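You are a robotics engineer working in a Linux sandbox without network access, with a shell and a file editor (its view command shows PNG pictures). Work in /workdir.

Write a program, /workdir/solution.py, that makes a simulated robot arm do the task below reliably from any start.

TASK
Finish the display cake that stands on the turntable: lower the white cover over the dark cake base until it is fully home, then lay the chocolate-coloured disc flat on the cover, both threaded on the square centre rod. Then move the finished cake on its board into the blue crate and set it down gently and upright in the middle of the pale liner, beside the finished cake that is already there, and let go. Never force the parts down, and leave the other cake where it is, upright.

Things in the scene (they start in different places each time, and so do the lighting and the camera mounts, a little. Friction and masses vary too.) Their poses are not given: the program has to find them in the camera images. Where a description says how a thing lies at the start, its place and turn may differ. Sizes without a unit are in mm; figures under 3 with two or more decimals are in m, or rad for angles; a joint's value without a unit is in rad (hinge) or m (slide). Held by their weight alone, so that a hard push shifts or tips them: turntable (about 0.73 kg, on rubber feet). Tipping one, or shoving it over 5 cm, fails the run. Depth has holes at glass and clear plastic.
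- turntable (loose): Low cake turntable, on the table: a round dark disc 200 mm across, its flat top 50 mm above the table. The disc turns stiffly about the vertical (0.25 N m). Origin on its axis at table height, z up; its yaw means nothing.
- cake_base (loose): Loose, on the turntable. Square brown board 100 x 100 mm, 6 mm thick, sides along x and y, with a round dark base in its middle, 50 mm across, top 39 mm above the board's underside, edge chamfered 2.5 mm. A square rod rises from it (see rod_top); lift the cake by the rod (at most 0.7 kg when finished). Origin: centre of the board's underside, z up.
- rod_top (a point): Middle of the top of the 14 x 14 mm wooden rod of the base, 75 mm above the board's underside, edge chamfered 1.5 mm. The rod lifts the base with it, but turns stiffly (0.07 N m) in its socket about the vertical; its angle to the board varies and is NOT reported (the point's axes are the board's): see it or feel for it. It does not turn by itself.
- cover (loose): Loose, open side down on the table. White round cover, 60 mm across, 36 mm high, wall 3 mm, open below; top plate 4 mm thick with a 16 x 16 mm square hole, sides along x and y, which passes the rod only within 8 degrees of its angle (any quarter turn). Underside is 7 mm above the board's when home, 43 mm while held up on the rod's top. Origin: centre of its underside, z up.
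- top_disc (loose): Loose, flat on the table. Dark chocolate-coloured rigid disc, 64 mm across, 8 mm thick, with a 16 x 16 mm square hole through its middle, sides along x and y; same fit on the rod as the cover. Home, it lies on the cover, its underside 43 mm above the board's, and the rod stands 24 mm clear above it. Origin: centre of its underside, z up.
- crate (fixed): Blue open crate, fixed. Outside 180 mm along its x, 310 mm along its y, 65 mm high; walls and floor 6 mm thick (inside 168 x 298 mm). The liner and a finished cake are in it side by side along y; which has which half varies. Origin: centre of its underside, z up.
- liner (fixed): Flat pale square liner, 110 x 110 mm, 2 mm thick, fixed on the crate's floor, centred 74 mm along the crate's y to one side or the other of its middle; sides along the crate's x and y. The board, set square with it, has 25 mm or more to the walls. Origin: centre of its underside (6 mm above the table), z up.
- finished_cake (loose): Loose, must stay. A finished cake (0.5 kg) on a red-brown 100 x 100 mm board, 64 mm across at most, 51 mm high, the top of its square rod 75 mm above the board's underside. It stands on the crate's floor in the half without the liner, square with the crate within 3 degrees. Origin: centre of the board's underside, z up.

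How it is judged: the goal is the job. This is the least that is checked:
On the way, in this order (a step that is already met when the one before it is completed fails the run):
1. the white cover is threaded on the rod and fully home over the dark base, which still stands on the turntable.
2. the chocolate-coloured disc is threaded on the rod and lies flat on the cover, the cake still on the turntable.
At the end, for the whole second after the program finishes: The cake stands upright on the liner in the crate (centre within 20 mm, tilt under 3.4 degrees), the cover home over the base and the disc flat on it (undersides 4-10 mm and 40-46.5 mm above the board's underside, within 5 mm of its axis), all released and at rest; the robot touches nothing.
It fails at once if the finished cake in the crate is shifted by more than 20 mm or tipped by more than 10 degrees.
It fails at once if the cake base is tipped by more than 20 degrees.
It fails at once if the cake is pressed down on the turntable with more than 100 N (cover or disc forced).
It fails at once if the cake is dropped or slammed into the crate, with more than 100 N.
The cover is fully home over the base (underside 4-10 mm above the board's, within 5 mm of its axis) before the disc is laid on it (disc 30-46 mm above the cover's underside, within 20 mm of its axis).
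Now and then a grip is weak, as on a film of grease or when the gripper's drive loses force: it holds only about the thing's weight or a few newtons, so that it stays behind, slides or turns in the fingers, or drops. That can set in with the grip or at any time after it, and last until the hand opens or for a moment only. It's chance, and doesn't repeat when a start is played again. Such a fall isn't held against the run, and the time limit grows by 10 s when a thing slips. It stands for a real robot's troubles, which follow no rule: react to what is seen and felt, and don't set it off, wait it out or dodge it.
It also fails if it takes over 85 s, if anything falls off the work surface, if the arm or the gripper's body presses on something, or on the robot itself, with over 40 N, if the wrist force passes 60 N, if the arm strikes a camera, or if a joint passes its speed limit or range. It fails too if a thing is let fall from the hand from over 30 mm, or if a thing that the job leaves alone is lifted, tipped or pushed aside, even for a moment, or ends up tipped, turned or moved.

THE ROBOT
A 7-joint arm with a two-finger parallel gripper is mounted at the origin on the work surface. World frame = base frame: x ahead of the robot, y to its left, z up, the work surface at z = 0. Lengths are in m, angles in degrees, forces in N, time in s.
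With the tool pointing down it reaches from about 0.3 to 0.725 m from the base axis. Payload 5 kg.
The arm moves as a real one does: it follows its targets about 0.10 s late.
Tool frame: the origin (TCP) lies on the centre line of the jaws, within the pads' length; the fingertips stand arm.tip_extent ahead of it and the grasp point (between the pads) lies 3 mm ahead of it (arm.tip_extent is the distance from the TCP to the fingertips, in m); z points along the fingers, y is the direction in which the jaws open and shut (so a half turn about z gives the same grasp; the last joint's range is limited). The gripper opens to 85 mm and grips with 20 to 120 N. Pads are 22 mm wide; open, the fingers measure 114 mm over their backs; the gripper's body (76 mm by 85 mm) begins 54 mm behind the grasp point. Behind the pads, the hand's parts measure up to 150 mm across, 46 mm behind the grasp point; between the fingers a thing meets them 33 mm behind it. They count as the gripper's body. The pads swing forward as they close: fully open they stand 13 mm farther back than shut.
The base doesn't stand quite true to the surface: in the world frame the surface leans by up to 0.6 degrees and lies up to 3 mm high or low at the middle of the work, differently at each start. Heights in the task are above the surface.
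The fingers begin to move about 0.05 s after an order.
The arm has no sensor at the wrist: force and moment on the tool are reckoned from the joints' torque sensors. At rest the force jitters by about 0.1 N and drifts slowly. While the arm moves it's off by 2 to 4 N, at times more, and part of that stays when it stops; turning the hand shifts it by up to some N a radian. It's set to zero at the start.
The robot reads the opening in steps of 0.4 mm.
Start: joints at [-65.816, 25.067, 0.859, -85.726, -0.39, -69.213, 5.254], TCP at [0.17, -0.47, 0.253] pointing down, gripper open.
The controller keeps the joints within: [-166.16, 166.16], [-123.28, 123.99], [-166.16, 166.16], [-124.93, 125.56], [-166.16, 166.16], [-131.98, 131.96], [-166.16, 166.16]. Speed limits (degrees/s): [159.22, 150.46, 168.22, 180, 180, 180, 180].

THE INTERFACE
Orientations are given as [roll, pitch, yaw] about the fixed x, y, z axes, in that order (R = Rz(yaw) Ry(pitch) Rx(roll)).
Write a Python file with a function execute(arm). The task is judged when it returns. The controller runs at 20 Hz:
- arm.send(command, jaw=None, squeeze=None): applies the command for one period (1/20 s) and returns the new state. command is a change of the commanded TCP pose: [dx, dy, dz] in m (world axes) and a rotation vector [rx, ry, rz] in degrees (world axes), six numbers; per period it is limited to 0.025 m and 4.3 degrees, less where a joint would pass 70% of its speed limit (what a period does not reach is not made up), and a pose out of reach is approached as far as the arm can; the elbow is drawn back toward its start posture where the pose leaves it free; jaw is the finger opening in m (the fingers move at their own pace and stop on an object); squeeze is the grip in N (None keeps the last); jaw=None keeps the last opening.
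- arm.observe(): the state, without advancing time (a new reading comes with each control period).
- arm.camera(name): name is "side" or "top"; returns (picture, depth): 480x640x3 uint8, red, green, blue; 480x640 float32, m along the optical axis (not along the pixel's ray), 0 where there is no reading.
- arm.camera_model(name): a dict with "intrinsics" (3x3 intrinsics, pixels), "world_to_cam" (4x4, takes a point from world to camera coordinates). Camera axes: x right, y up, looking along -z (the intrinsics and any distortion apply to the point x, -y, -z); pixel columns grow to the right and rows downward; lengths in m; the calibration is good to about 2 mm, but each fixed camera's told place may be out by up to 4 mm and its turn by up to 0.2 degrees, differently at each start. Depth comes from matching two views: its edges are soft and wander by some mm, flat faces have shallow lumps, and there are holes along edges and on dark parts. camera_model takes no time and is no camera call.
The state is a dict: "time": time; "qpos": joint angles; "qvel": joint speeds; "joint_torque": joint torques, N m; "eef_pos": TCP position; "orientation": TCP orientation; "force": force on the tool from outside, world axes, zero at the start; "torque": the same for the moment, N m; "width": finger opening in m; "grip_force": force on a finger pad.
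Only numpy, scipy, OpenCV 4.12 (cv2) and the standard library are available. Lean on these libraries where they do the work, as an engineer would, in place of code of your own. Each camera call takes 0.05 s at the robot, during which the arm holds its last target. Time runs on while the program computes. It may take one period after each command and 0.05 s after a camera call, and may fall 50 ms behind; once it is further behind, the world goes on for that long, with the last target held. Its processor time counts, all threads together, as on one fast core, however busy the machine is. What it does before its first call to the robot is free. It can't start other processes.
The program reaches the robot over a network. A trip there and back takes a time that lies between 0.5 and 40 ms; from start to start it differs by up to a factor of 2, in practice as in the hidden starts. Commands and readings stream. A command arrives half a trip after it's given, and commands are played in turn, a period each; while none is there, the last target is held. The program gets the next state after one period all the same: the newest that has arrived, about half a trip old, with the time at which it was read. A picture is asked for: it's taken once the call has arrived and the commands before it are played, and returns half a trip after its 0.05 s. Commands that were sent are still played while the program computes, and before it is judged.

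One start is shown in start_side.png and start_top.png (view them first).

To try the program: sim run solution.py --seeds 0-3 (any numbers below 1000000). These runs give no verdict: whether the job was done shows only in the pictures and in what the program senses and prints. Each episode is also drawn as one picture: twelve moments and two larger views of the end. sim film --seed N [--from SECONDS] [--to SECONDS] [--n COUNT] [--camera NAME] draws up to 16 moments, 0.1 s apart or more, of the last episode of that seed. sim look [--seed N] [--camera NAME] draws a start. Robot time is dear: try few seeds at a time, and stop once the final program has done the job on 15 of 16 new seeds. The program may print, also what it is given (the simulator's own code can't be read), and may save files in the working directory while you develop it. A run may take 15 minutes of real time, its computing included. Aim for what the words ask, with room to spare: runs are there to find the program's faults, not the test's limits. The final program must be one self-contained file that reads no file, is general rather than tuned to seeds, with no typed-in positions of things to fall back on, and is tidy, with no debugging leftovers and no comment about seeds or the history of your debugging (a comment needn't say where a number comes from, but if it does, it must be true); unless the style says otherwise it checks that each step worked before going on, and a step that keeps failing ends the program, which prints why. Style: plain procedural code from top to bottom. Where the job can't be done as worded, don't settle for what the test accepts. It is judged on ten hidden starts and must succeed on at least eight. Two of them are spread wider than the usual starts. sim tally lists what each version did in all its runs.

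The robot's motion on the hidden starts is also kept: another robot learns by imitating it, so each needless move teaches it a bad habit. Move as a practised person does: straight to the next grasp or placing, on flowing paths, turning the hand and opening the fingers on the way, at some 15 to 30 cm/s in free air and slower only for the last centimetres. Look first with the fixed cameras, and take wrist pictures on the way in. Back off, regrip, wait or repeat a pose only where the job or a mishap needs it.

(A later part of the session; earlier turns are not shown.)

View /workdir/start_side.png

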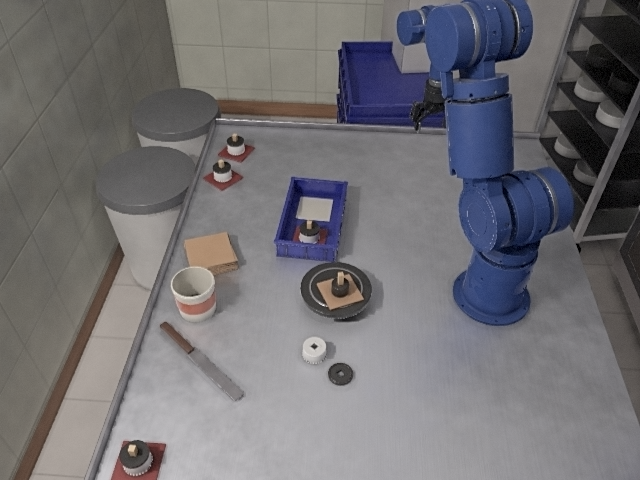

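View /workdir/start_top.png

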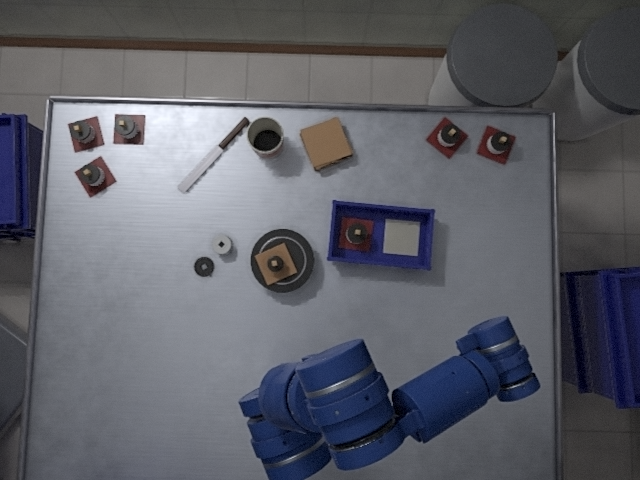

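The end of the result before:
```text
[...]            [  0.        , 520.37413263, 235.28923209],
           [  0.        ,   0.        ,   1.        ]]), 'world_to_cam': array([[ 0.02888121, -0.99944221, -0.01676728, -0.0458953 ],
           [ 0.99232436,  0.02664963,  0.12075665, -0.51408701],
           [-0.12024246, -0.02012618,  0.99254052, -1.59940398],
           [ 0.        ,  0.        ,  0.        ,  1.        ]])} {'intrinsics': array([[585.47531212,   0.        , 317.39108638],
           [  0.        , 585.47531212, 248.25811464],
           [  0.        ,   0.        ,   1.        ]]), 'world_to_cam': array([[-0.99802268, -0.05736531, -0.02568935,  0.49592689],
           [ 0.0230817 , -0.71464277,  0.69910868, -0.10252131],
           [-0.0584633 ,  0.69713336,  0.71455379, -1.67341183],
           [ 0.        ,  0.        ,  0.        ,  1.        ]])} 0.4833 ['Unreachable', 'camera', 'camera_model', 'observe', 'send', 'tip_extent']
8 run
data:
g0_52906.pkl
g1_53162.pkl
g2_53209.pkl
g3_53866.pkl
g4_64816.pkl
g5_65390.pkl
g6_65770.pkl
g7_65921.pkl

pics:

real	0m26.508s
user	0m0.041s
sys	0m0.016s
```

```bash
cd /workdir; cat > v1.py <<'E'
import pickle,glob,numpy as np,cv2
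fs=sorted(glob.glob('data/g*.pkl'))
D=[pickle.load(open(f,'rb')) for f in fs]
cv2.imwrite('pics/a.png',np.vstack([np.hstack([d['top'][0][0][130:380,130:520,::-1] for d in D[i:i+4]]) for i in(0,4)]+[np.hstack([d['side'][0][0][150:430,130:520,::-1] for d in D[i:i+4]]) for i in(0,4)]))
d=D[0]
def cloud(dep,m):
    K=m['intrinsics'];T=np.linalg.inv(m['world_to_cam'])
    v,u=np.mgrid[:480,:640]
    P=np.stack([(u-K[0,2])/K[0,0]*dep,-(v-K[1,2])/K[1,1]*dep,-dep],-1)
    return P@T[:3,:3].T+T[:3,3]
rows=[]
for n,sl in(('top',np.s_[180:320,170:460]),('side',np.s_[170:400,200:490])):
    im=np.mean([x[0] for x in d[n]],0).astype(np.uint8)
    z=cloud(d[n][0][1],d[n+'_m'])[...,2]
    zc=cv2.applyColorMap(np.clip((z+.01)/.14*255,0,255).astype(np.uint8),cv2.COLORMAP_TURBO);zc[d[n][0][1]==0]=0
    rows.append(cv2.resize(np.hstack([im[sl][...,::-1],zc[sl]]),None,fx=3,fy=3,interpolation=cv2.INTER_NEAREST))
    a=np.array([x[1] for x in d[n]]);ok=(a>0).all(0)
    print(n,np.median(a.std(0)[ok]),np.std([x[0].astype(float) for x in d[n]],0).mean())
cv2.imwrite('pics/b.png',np.vstack(rows))
E
python3 v1.py
```

View /workdir/pics/a.png

View /workdir/pics/b.png

```text
top 0.0038185385 1.5220693761652806
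side 0.0049814093 1.3204720313442153
```

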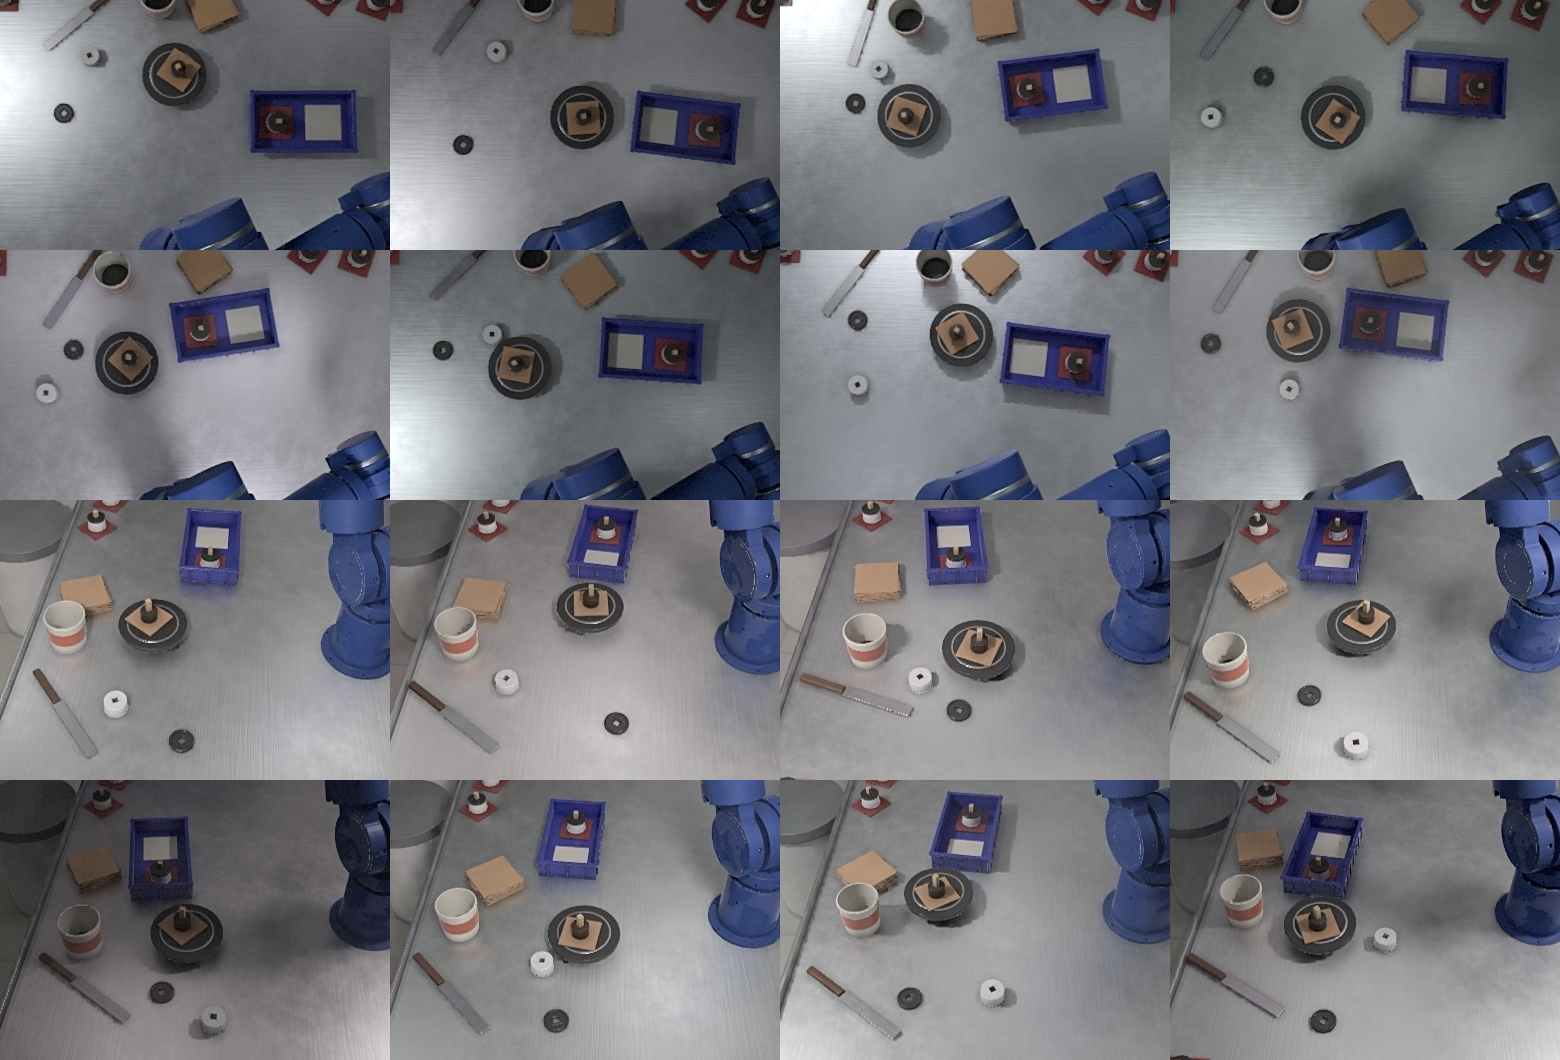

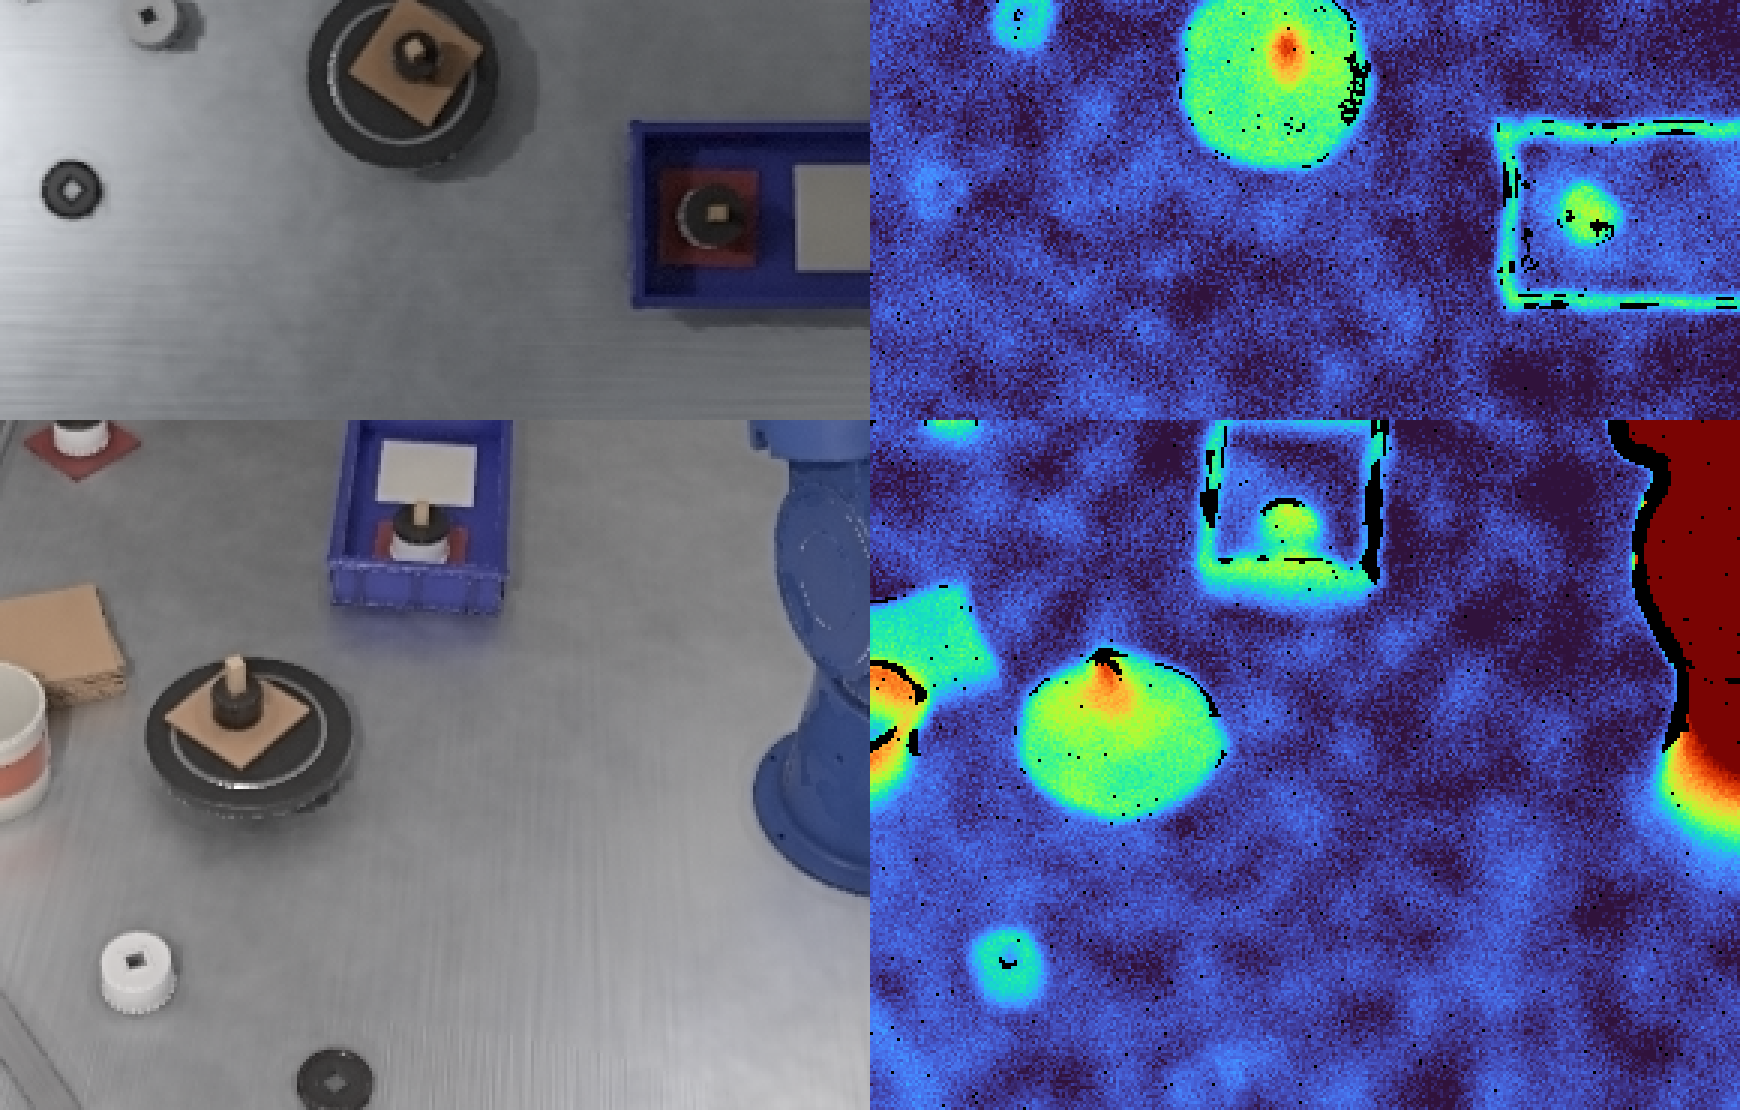

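```bash
cd /workdir; cat > v2.py <<'E'
import pickle,glob,numpy as np,cv2
fs=sorted(glob.glob('data/g*.pkl'))
D=[pickle.load(open(f,'rb')) for f in fs]
# hand-picked mosaic coordinates
top={0:[(180,69),(92,56),(64,113)],1:[(585,116),(496,50),(463,144)],2:[(904,115),(880,70),(855,103)],3:[(1338,119),(1211,117),(1264,76)],4:[(129,357),(46,393),(73,349)],7:[(1291,326),(1289,389),(1210,343)]}
side={0:[(149,610),(116,703),(181,741)],1:[(590,596),(506,682),(616,723)],2:[(980,640),(920,680),(959,710)],3:[(1366,612),(1356,745),(1309,695)],4:[(183,919),(213,1020),(162,992)],7:[(1317,916),(1385,939),(1323,1021)]}
rows=[]
for k in top:
    r=[]
    for n,pts,oy,h,by in(('top',top[k],130,250,0),('side',side[k],150,280,500)):
        im=np.mean([x[0] for x in D[k][n]],0).astype(np.uint8)[...,::-1]
        for x,y in pts:
            x=x%390+130;y=(y-by)%h+oy
            r.append(cv2.resize(im[y-16:y+16,x-16:x+16],None,fx=8,fy=8,interpolation=cv2.INTER_NEAREST))
    rows.append(np.hstack(r))
cv2.imwrite('pics/a.png',np.vstack(rows))
E
python3 v2.py
```

View /workdir/pics/a.png

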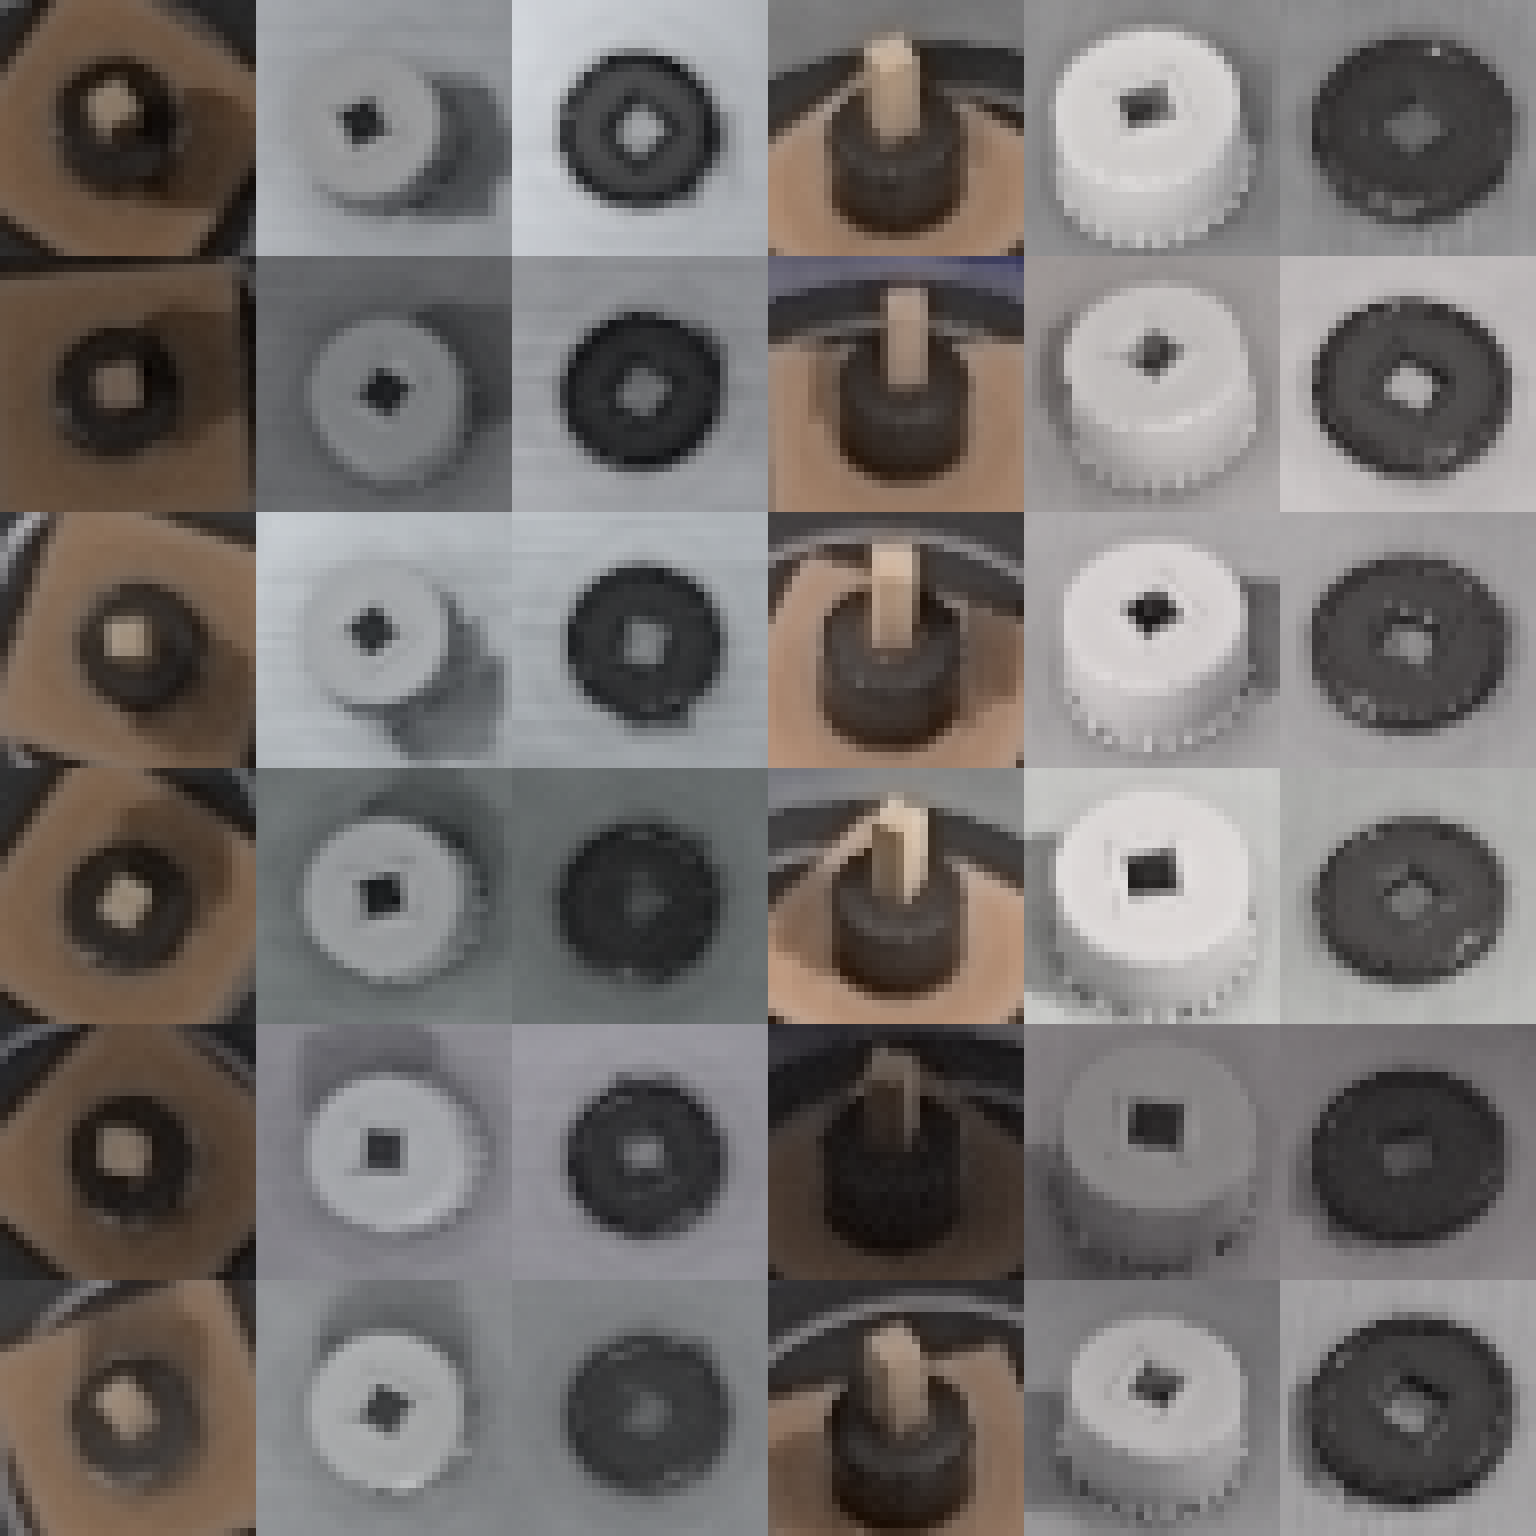

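```bash
cd /workdir; cat > vis.py <<'E'
import cv2
import numpy as np
from scipy.optimize import approx_fprime, least_squares

CELL = 0.003
AREA = (0.12, 0.84, -0.66, 0.72)
FINE = 8
BLUR=0.65; SHARP=0.6; SHB=1.2

def take_view(frames, model):
    to_world = np.linalg.inv(model["world_to_cam"])
    flip = np.diag([1.0, -1.0, -1.0])
    colour = np.mean([f[0] for f in frames], axis=0, dtype=np.float32)
    return {"colour": colour, "grey": cv2.cvtColor(colour, cv2.COLOR_RGB2GRAY), "depth": frames[0][1],
            "matrix": model["intrinsics"] @ flip @ model["world_to_cam"][:3], "eye": to_world[:3, 3]}

def project(view, points):
    image = np.asarray(points) @ view["matrix"][:, :3].T + view["matrix"][:, 3]
    return image[..., :2] / image[..., 2:]

def cloud(view, step=1):
    rows, cols = np.mgrid[0:480:step, 0:640:step]
    depth = view["depth"][::step, ::step]
    rays = np.dstack([cols, rows, np.ones_like(cols)]) @ np.linalg.inv(view["matrix"][:, :3]).T
    return (view["eye"] + rays * depth[..., None])[depth > 0]

def table_plane(view):
    p = cloud(view, 4)
    p = p[(p[:,0]>0.15)&(p[:,0]<0.8)&(abs(p[:,1])<0.55)&(abs(p[:,2])<0.03)]
    A=np.c_[p[:,0]-.5,p[:,1],np.ones(len(p))]
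    keep=np.ones(len(p),bool)
    for lim in (0.015,0.012,0.012):
        c=np.linalg.lstsq(A[keep],p[keep,2],rcond=None)[0]
        keep=abs(A@c-p[:,2])<lim
    return c

def plan_view(view, image, z):
    to_world=np.array([[0,CELL,AREA[0]],[CELL,0,AREA[2]],[0,0,z],[0,0,1]])
    size=(round((AREA[3]-AREA[2])/CELL),round((AREA[1]-AREA[0])/CELL))
    return cv2.warpPerspective(image,view["matrix"]@to_world,size,flags=cv2.INTER_LINEAR|cv2.WARP_INVERSE_MAP,borderMode=cv2.BORDER_REPLICATE)

def outline(centre, z, radius, sides, angle=0.0):
    turn = angle + (np.arange(sides) + 0.5) * 2 * np.pi / sides
    return np.c_[centre[0] + radius * np.cos(turn), centre[1] + radius * np.sin(turn), np.full(sides, centre[2] + z)]

def square(centre, z, side, angle):
    return outline(centre, z, side / np.sqrt(2), 4, angle)

def walls(low, high):
    return [np.array([low[i - 1], low[i], high[i], high[i - 1]]) for i in range(len(low))]

def facing(view, faces, sign=1):
    out=[]
    for f in faces:
        a,b,c=f[1]-f[0],f[2]-f[1],view["eye"]-f[0]
        d=a[0]*(b[1]*c[2]-b[2]*c[1])-a[1]*(b[0]*c[2]-b[2]*c[0])+a[2]*(b[0]*c[1]-b[1]*c[0])
        if sign*d>0: out.append(f)
    return out

def hull(view,*rings):
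    return cv2.convexHull(project(view,np.vstack(rings)).astype(np.float32))[:,0]

def hole(view,c,z,thick,a):
    top=square(c,z,.016,a);low=square(c,z-thick,.016,a)
    t=hull(view,top)
    out=[t]
    w=facing(view,walls(low,top),-1)
    if view['name']=='side':
        for f in w:
            area,p=cv2.intersectConvexConvex(hull(view,f),t)
            if area>0.05: out.append(p[:,0])
    else:
        out.append(cv2.intersectConvexConvex(hull(view,low),t)[1][:,0])
        out=out[1:]
    return out

def cover_faces(view,c,a):
    return hole(view,c,.036,.004,a)
def cover_window(view,c): return hull(view,outline(c,.036,.021,24))
def disc_faces(view,c,a):
    top=outline(c,.008,.032,32)
    return [hull(view,top,outline(c,0,.032,32)),hull(view,top)][:1+(view['name']=='side')]+hole(view,c,.008,.008,a)
def disc_window(view,c): return hull(view,outline(c,.008,.039,24),outline(c,0,.039,24))
def rod_faces(view,c,a):
    lo,hi=square(c,.039,.014,a),square(c,.0742,.014,a)
    return [hull(view,outline(c,.006,.025,32),outline(c,.0375,.025,32)),hull(view,outline(c,.0385,.024,32))]+[hull(view,f) for f in facing(view,walls(lo,hi))]+[hull(view,hi)]
def rod_window(view,c):
    return hull(view,outline(c,.006,.031,24),outline(c,.039,.029,24))

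def shade(view,faces,corner,shape):
    lab=np.zeros((shape[0]*FINE,shape[1]*FINE),np.uint8)
    for k,f in enumerate(faces):
        cv2.fillConvexPoly(lab,np.round(((f-corner+.5)*FINE-.5)*16).astype(np.int32),k+1,shift=4)
    L=np.dstack([cv2.resize(cv2.compare(lab,k,cv2.CMP_EQ),shape[::-1],interpolation=cv2.INTER_AREA) for k in range(len(faces)+1)]).astype(np.float32)/255
    L=cv2.GaussianBlur(L,(0,0),BLUR)
    return L+SHARP*(L-cv2.GaussianBlur(L,(0,0),SHB))

def fit(view,faces,window,c,angles,dbg=None):
    w=window(view,c)
    corner=np.floor(w.min(0)).astype(int)-2
    far=np.ceil(w.max(0)).astype(int)+3
    patch=view['grey'][corner[1]:far[1],corner[0]:far[0]]
    mask=cv2.fillConvexPoly(np.zeros(patch.shape,np.uint8),np.round((w-corner)*16).astype(np.int32),1,shift=4)>0
    seen=patch[mask]
    yy,xx=np.nonzero(mask)
    def res(p):
        A=shade(view,faces(view,c+[p[0]*1e-3,p[1]*1e-3,0],p[2]*.1),corner,patch.shape)[mask].astype(float)
        A=np.c_[A,A[:,0]*(xx-xx.mean()),A[:,0]*(yy-yy.mean())]
        col=np.linalg.solve(A.T@A+.02*np.eye(A.shape[1]),A.T@(seen-seen.mean()))
        return A@col+seen.mean()-seen
    def solve(p,n): return least_squares(res,p,lambda q:approx_fprime(q,res,.5),loss='soft_l1',f_scale=4,max_nfev=n,xtol=1e-2,ftol=1e-3,method='trf')
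    p=np.array([0,0,angles[0]*10.])
    r=solve(p+[1,1,0],5)
    cs=[np.sum(res([*r.x[:2],a*10])**2) for a in angles]
    r=solve([*r.x[:2],angles[np.argmin(cs)]*10],8)
    sd=np.sqrt(np.diag(np.linalg.inv(r.jac.T@r.jac+1e-9*np.eye(3))))*r.fun.std()
    if dbg is not None:
        m=patch.copy();m[mask]+=r.fun;e=np.full(patch.shape,128.);e[mask]+=r.fun*4
        dbg.append(cv2.resize(np.hstack([patch,m,e]).clip(0,255).astype(np.uint8),(390,130),interpolation=cv2.INTER_NEAREST))
    return c+[*r.x[:2]*1e-3,0],np.degrees(r.x[2]*.1)%90,r.fun.std(),sd[2]*5.73
E
cat > t1.py <<'E'
import pickle,glob,time,sys
from vis import *
import vis
np.set_printoptions(precision=2,suppress=True,linewidth=200)
D=[pickle.load(open(f,'rb')) for f in sorted(glob.glob('data/g*.pkl'))]
top={0:[(179,68),(89,55),(64,113)],1:[(584,116),(496,49),(463,144)],2:[(904,115),(878,69),(855,103)],3:[(1338,119),(1211,117),(1264,76)],4:[(128,357),(46,393),(73,349)],7:[(1290,326),(1289,389),(1210,343)]}
def back(v,px,z):
    r=np.linalg.inv(v['matrix'][:,:3])@[*px,1];return v['eye']+r*(z-v['eye'][2])/r[2]
def blob(v,c,h,rad,f):
    # crude centring for the prototype
    best=None
    g=np.arange(-.015,.0151,.001);X,Y=np.meshgrid(g,g)
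    def ring(r):
        o=outline([0,0,0],0,r,12);P=np.stack([X+c[0],Y+c[1],X*0+c[2]+h],-1).reshape(-1,1,3)+o
        u=project(v,P).astype(np.float32);return cv2.remap(v['grey'],u[...,0],u[...,1],1).mean(1)
    k=np.argmax(f(ring));return c+[X.ravel()[k],Y.ravel()[k],0]
def run(show):
  rows=[];tot=[]
  for k in top:
    V={n:dict(take_view(D[k][n][:2],D[k][n+'_m']),name=n) for n in('top','side')}
    if show:print(k,[table_plane(v)*1000 for v in V.values()])
    for (x,y),nm,z,h,F,W,f in zip(top[k],('rod','cover','disc'),(.05,0,0),(.075,.036,.008),(rod_faces,cover_faces,disc_faces),(rod_window,cover_window,disc_window),(None,lambda r:r(.016)-r(.004),lambda r:r(.038)-r(.026))):
        c=back(V['top'],(x%390+130,y%250+130),z+h)-[0,0,h];out=[];dbg=[]
        for n in V:
            t=time.time()
            if nm=='rod': c0=blob(V[n],c,.075,0,lambda r:r(.004)) if n=='top' else blob(V[n],c,.02,0,lambda r:r(.04)-r(.022))
            else: c0=blob(V[n],c,h,0,f)
            t=time.time();o=fit(V[n],F,W,c0,np.radians(np.arange(0,90,15)),dbg);o=fit(V[n],F,W,o[0],[np.radians(o[1])],dbg);dbg.pop(-2);out.append(o);t=time.time()-t
        if show:print('  ',nm,out[0][0][:2]*1000,'d',(out[1][0]-out[0][0])[:2]*1000,'ang',np.array([out[0][1],out[1][1]]),'sd',np.array([out[0][3],out[1][3]]),'rms',np.array([out[0][2],out[1][2]]),round(t,3))
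        rows.append(np.hstack(dbg));tot.append([out[0][2],out[1][2]])
  cv2.imwrite('pics/a.png',np.hstack([np.vstack(rows[:9]),np.vstack(rows[9:])]))
  return np.mean(np.reshape(tot,(-1,6)),0)
for b,s,sb in[(.5,0,1),(.5,.6,1.2),(.65,.6,1.2),(.65,1.2,1.),(.8,1.2,1.),(.5,1,.8),(.4,.4,1)]:
    vis.BLUR,vis.SHARP,vis.SHB=b,s,sb;print(b,s,sb,run(0))
vis.BLUR,vis.SHARP,vis.SHB=.6,.8,1.
run(1)
E
OMP_NUM_THREADS=1 python3 t1.py
```

View /workdir/pics/a.png

```text
0.5 0 1 [ 8.61 14.27  6.25  7.06  9.03 10.19]
0.5 0.6 1.2 [ 9.07 14.99  6.49  6.85  9.95 10.29]
0.65 0.6 1.2 [ 8.68 13.91  5.91  6.75  8.7  10.02]
0.65 1.2 1.0 [ 8.82 14.28  5.92  6.49  9.19 10.01]
0.8 1.2 1.0 [ 8.61 13.91  6.32  7.71  8.55 10.09]
0.5 1 0.8 [ 9.34 15.2   7.01  7.19 10.57 10.6 ]
0.4 0.4 1 [ 9.48 15.74  7.33  7.65 11.02 10.74]
0 [array([ 0.87,  5.43, -2.  ]), array([ 8.32,  5.88, -1.12])]
   rod [609.73 -12.46] d [2.31 1.48] ang [35.02 29.83] sd [3.55 3.63] rms [10.35 14.93] 0.359
   cover [661.19 270.73] d [ 2.   -2.03] ang [24.26 26.8 ] sd [1.54 1.69] rms [5.72 6.72] 0.209
   disc [480.15 354.04] d [2.46 0.5 ] ang [47.93 45.26] sd [3.21 5.3 ] rms [12.4  9.1] 0.49
1 [array([0.64, 3.07, 0.73]), array([-3.58,  6.16, -8.54])]
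   rod [470.49 -84.72] d [0.92 1.43] ang [ 8.61 22.15] sd [2.62 2.28] rms [ 8.05 12.83] 0.539
   cover [681.82 195.4 ] d [-2.28 -0.41] ang [60.69 58.42] sd [1.81 2.12] rms [4.99 7.32] 0.183
   disc [383.82 295.77] d [-1.89 -0.88] ang [60.36 60.47] sd [3.91 2.47] rms [ 9.27 10.75] 0.488
2 [array([ 9.93, -2.96,  4.76]), array([12.02, -1.06,  4.29])]
   rod [450.63 118.25] d [4.09 4.78] ang [1.28 2.87] sd [3.93 3.91] rms [10.9  16.35] 0.376
   cover [601.82 213.13] d [3.25 2.31] ang [41.37 40.37] sd [1.64 0.87] rms [5.63 6.61] 0.244
   disc [492.81 288.76] d [3.97 5.59] ang [77.96 69.61] sd [4.63 5.25] rms [10.35  9.78] 0.449
3 [array([-5.29,  1.25, -9.95]), array([-5.81, -0.22, -2.33])]
   rod [464.98 -15.87] d [ 1.14 -5.97] ang [62.3  61.64] sd [2.26 4.51] rms [ 8.92 19.16] 0.407
   cover [473.01 377.06] d [ 0.57 -6.34] ang [17.39 10.2 ] sd [2.09 1.1 ] rms [7.42 7.53] 0.222
   disc [605.49 221.83] d [ 0.4  -3.65] ang [45.99 44.86] sd [8.67 6.53] rms [ 7.1  10.49] 0.502
4 [array([-1.76, -0.89, -1.8 ]), array([-4.22, -2.12,  4.87])]
   rod [521.25 103.27] d [ 0.99 -1.58] ang [80.11 83.24] sd [1.51 2.64] rms [6.43 7.01] 0.425
   cover [422.59 371.74] d [ 0.21 -1.61] ang [89.53 87.85] sd [2.   0.82] rms [5.73 4.42] 0.226
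   disc [559.5  290.18] d [-0.38 -0.32] ang [16.73 24.42] sd [5.94 4.12] rms [9.08 7.87] 0.481
7 [array([-3.46, -0.76,  3.08]), array([-2.56,  0.2 ,  5.91])]
   rod [604.88 125.86] d [ 1.12 -0.27] ang [40.47 47.58] sd [2.81 4.58] rms [ 7.84 15.08] 0.362
   cover [420.19 133.8 ] d [ 0.16 -1.07] ang [61.83 65.21] sd [2.99 1.55] rms [6.29 6.11] 0.163
   disc [560.7  389.31] d [0.88 0.79] ang [68.67 65.56] sd [4.32 3.2 ] rms [ 6.54 12.26] 0.604
```

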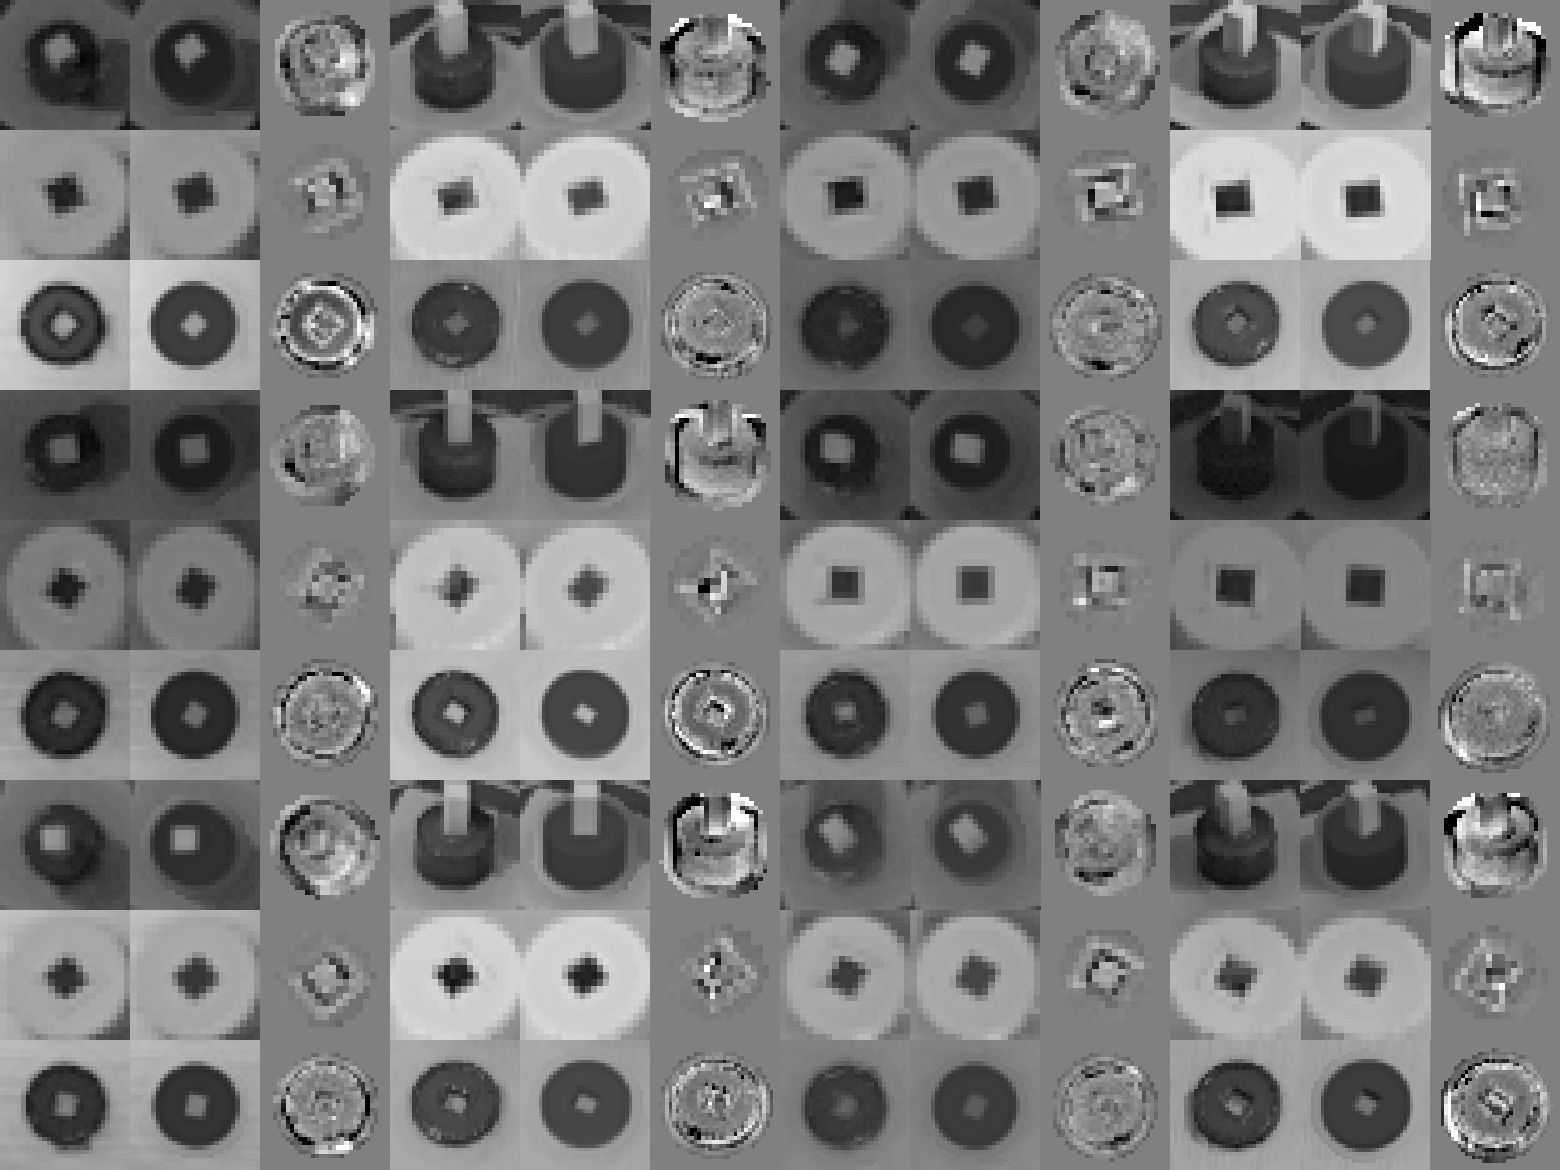

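```bash
cd /workdir; cat >> vis.py <<'E'

def cell_xy(row,col): return np.array([AREA[0]+row*CELL,AREA[2]+col*CELL])
GRID=np.dstack(np.meshgrid(np.arange(240)*CELL+AREA[0],np.arange(460)*CELL+AREA[2],indexing='ij'))
REACH=(np.hypot(GRID[...,0],GRID[...,1])>.25)&(np.hypot(GRID[...,0],GRID[...,1])<.78)
def heights(view):
    rows, cols = np.mgrid[0:480, 0:640].astype(np.float32)
    a=np.linalg.inv(view["matrix"][:, :3])[2]
    z=view['eye'][2]+(a[0]*cols+a[1]*rows+a[2])*view['depth']
    ok=(view['depth']>0).astype(np.float32)
    return (cv2.blur(z*ok,(5,5))/np.maximum(cv2.blur(ok,(5,5)),1e-3)).astype(np.float32)
def radii(half):
    n=round(half/CELL);g=np.arange(-n,n+1)*CELL
    return np.hypot(*np.meshgrid(g,g))
def match(plan,t):
    n=len(t)//2
    return np.pad(cv2.matchTemplate(plan,t.astype(np.float32),cv2.TM_CCOEFF_NORMED),n)
def ring(plan,a,b):
    r=radii(b);k=((r>=a)&(r<=b)).astype(np.float32)
    return cv2.filter2D(plan,-1,k/k.sum())
def cover_score(v,z):
    g=plan_view(v,v['grey'],z+.036);h=plan_view(v,v['h'],z+.036)
    white=ring(g,.014,.024)
    return match(g,np.clip((radii(.018)-.006)/.006,0,1))*(ring(g,0,.005)<.75*white)*(abs(ring(h,0,.02)-z-.036)<.018)
def disc_score(v,z):
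    g=plan_view(v,v['grey'],z+.006);h=plan_view(v,v['h'],z+.006);r=radii(.042)
    return match(g,np.clip((r-.030)/.005,0,1)+.4*(r<.008))*(abs(ring(h,0,.05)-z)<.02)
def table_score(v,z):
    g=plan_view(v,v['grey'],z+.05);h=plan_view(v,v['h'],z+.05)
    return (1-ring(g,.082,.096)/ring(g,.104,.125))*(abs(ring(h,0.04,.09)-z-.052)<.015)
def rod_score(v,z):
    g=plan_view(v,v['grey'],z+.075);h=plan_view(v,v['h'],z+.075);r=radii(.018)
    return match(g,np.clip((.010-r)/.005,0,1))*(ring(h,0,.02)-z>.025)
E
cat > t2.py <<'E'
import pickle,glob,time,sys
from vis import *
np.set_printoptions(precision=2,suppress=True,linewidth=200)
D=[pickle.load(open(f,'rb')) for f in sorted(glob.glob('data/g*.pkl'))]
for k,d in enumerate(D):
    V={n:dict(take_view(d[n][:2],d[n+'_m']),name=n) for n in('top','side')}
    for v in V.values(): v['h']=heights(v)
    for f,z in((cover_score,0),(disc_score,0),(table_score,0),(rod_score,.05)):
        t=time.time();a,b=f(V['top'],z),cv2.dilate(f(V['side'],z),np.ones((9,9)))
        s=((a+b)/2 if f!=rod_score else a)*REACH;t=time.time()-t;o=[]
        for _ in range(2):
            i=np.unravel_index(s.argmax(),s.shape);o.append(np.r_[GRID[i],a[i],b[i]]);s[np.linalg.norm(GRID-GRID[i],axis=2)<.05]=0
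        print(k,f.__name__,*o,round(t,3))
E
OMP_NUM_THREADS=1 python3 t2.py
```

```text
0 cover_score [0.66 0.27 0.96 0.95] [ 0.53 -0.52  0.62  0.47] 0.125
0 disc_score [0.48 0.35 0.96 0.97] [ 0.53 -0.53  0.58  0.53] 0.097
0 table_score [0.6  0.   0.58 0.45] [0.57 0.05 0.   0.15] 0.188
0 rod_score [ 0.61 -0.01  0.8   0.49] [ 0.21 -0.6   0.68  0.  ] 0.056
1 cover_score [0.68 0.19 0.97 0.92] [ 0.36 -0.53  0.65  0.44] 0.101
1 disc_score [0.38 0.29 0.97 0.96] [ 0.53 -0.28  0.65  0.52] 0.1
1 table_score [ 0.47 -0.08  0.67  0.5 ] [ 0.49 -0.03  0.08  0.21] 0.18
1 rod_score [ 0.47 -0.08  0.87  0.54] [ 0.2  -0.58  0.71  0.  ] 0.06
2 cover_score [0.6  0.21 0.94 0.93] [ 0.49 -0.5   0.36  0.57] 0.103
2 disc_score [0.49 0.29 0.97 0.95] [0.64 0.29 0.5  0.51] 0.093
2 table_score [0.45 0.11 0.58 0.48] [0.42 0.15 0.02 0.29] 0.174
2 rod_score [0.45 0.12 0.81 0.62] [ 0.2  -0.59  0.66 -0.  ] 0.05
3 cover_score [0.47 0.37 0.93 0.94] [ 0.5  -0.51  0.59  0.41] 0.091
3 disc_score [0.61 0.22 0.97 0.97] [ 0.67 -0.26  0.65  0.49] 0.091
3 table_score [0.48 0.   0.58 0.37] [0.51 0.04 0.   0.27] 0.172
3 rod_score [ 0.2  -0.59  0.62  0.  ] [ 0.19 -0.54  0.59 -0.  ] 0.051
4 cover_score [0.42 0.37 0.96 0.94] [ 0.71 -0.29  0.55  0.46] 0.091
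4 disc_score [0.56 0.29 0.97 0.95] [ 0.49 -0.54  0.67  0.5 ] 0.093
4 table_score [0.51 0.11 0.67 0.46] [0.49 0.16 0.   0.37] 0.181
4 rod_score [0.52 0.1  0.87 0.69] [ 0.19 -0.59  0.67  0.  ] 0.058
5 cover_score [0.57 0.19 0.95 0.91] [ 0.59 -0.47  0.38  0.59] 0.091
5 disc_score [0.53 0.36 0.96 0.96] [ 0.6  -0.18  0.65  0.53] 0.1
5 table_score [0.47 0.1  0.62 0.55] [0.5  0.14 0.   0.25] 0.183
5 rod_score [ 0.47  0.11  0.8  -0.  ] [ 0.21 -0.61  0.72  0.  ] 0.051
6 cover_score [0.41 0.29 0.94 0.92] [ 0.6  -0.19  0.52  0.48] 0.092
6 disc_score [0.62 0.31 0.97 0.96] [0.66 0.4  0.58 0.53] 0.093
6 table_score [ 0.58 -0.03  0.61  0.33] [ 0.53 -0.    0.11  0.25] 0.186
6 rod_score [ 0.58 -0.02  0.73  0.66] [ 0.23 -0.63  0.53 -0.  ] 0.053
7 cover_score [0.42 0.13 0.95 0.93] [ 0.54 -0.32  0.55  0.44] 0.091
7 disc_score [0.56 0.39 0.97 0.95] [0.29 0.03 0.42 0.7 ] 0.094
7 table_score [0.6  0.11 0.5  0.38] [0.6  0.16 0.06 0.26] 0.172
7 rod_score [0.6  0.13 0.82 0.64] [ 0.2  -0.54  0.59 -0.  ] 0.05
```

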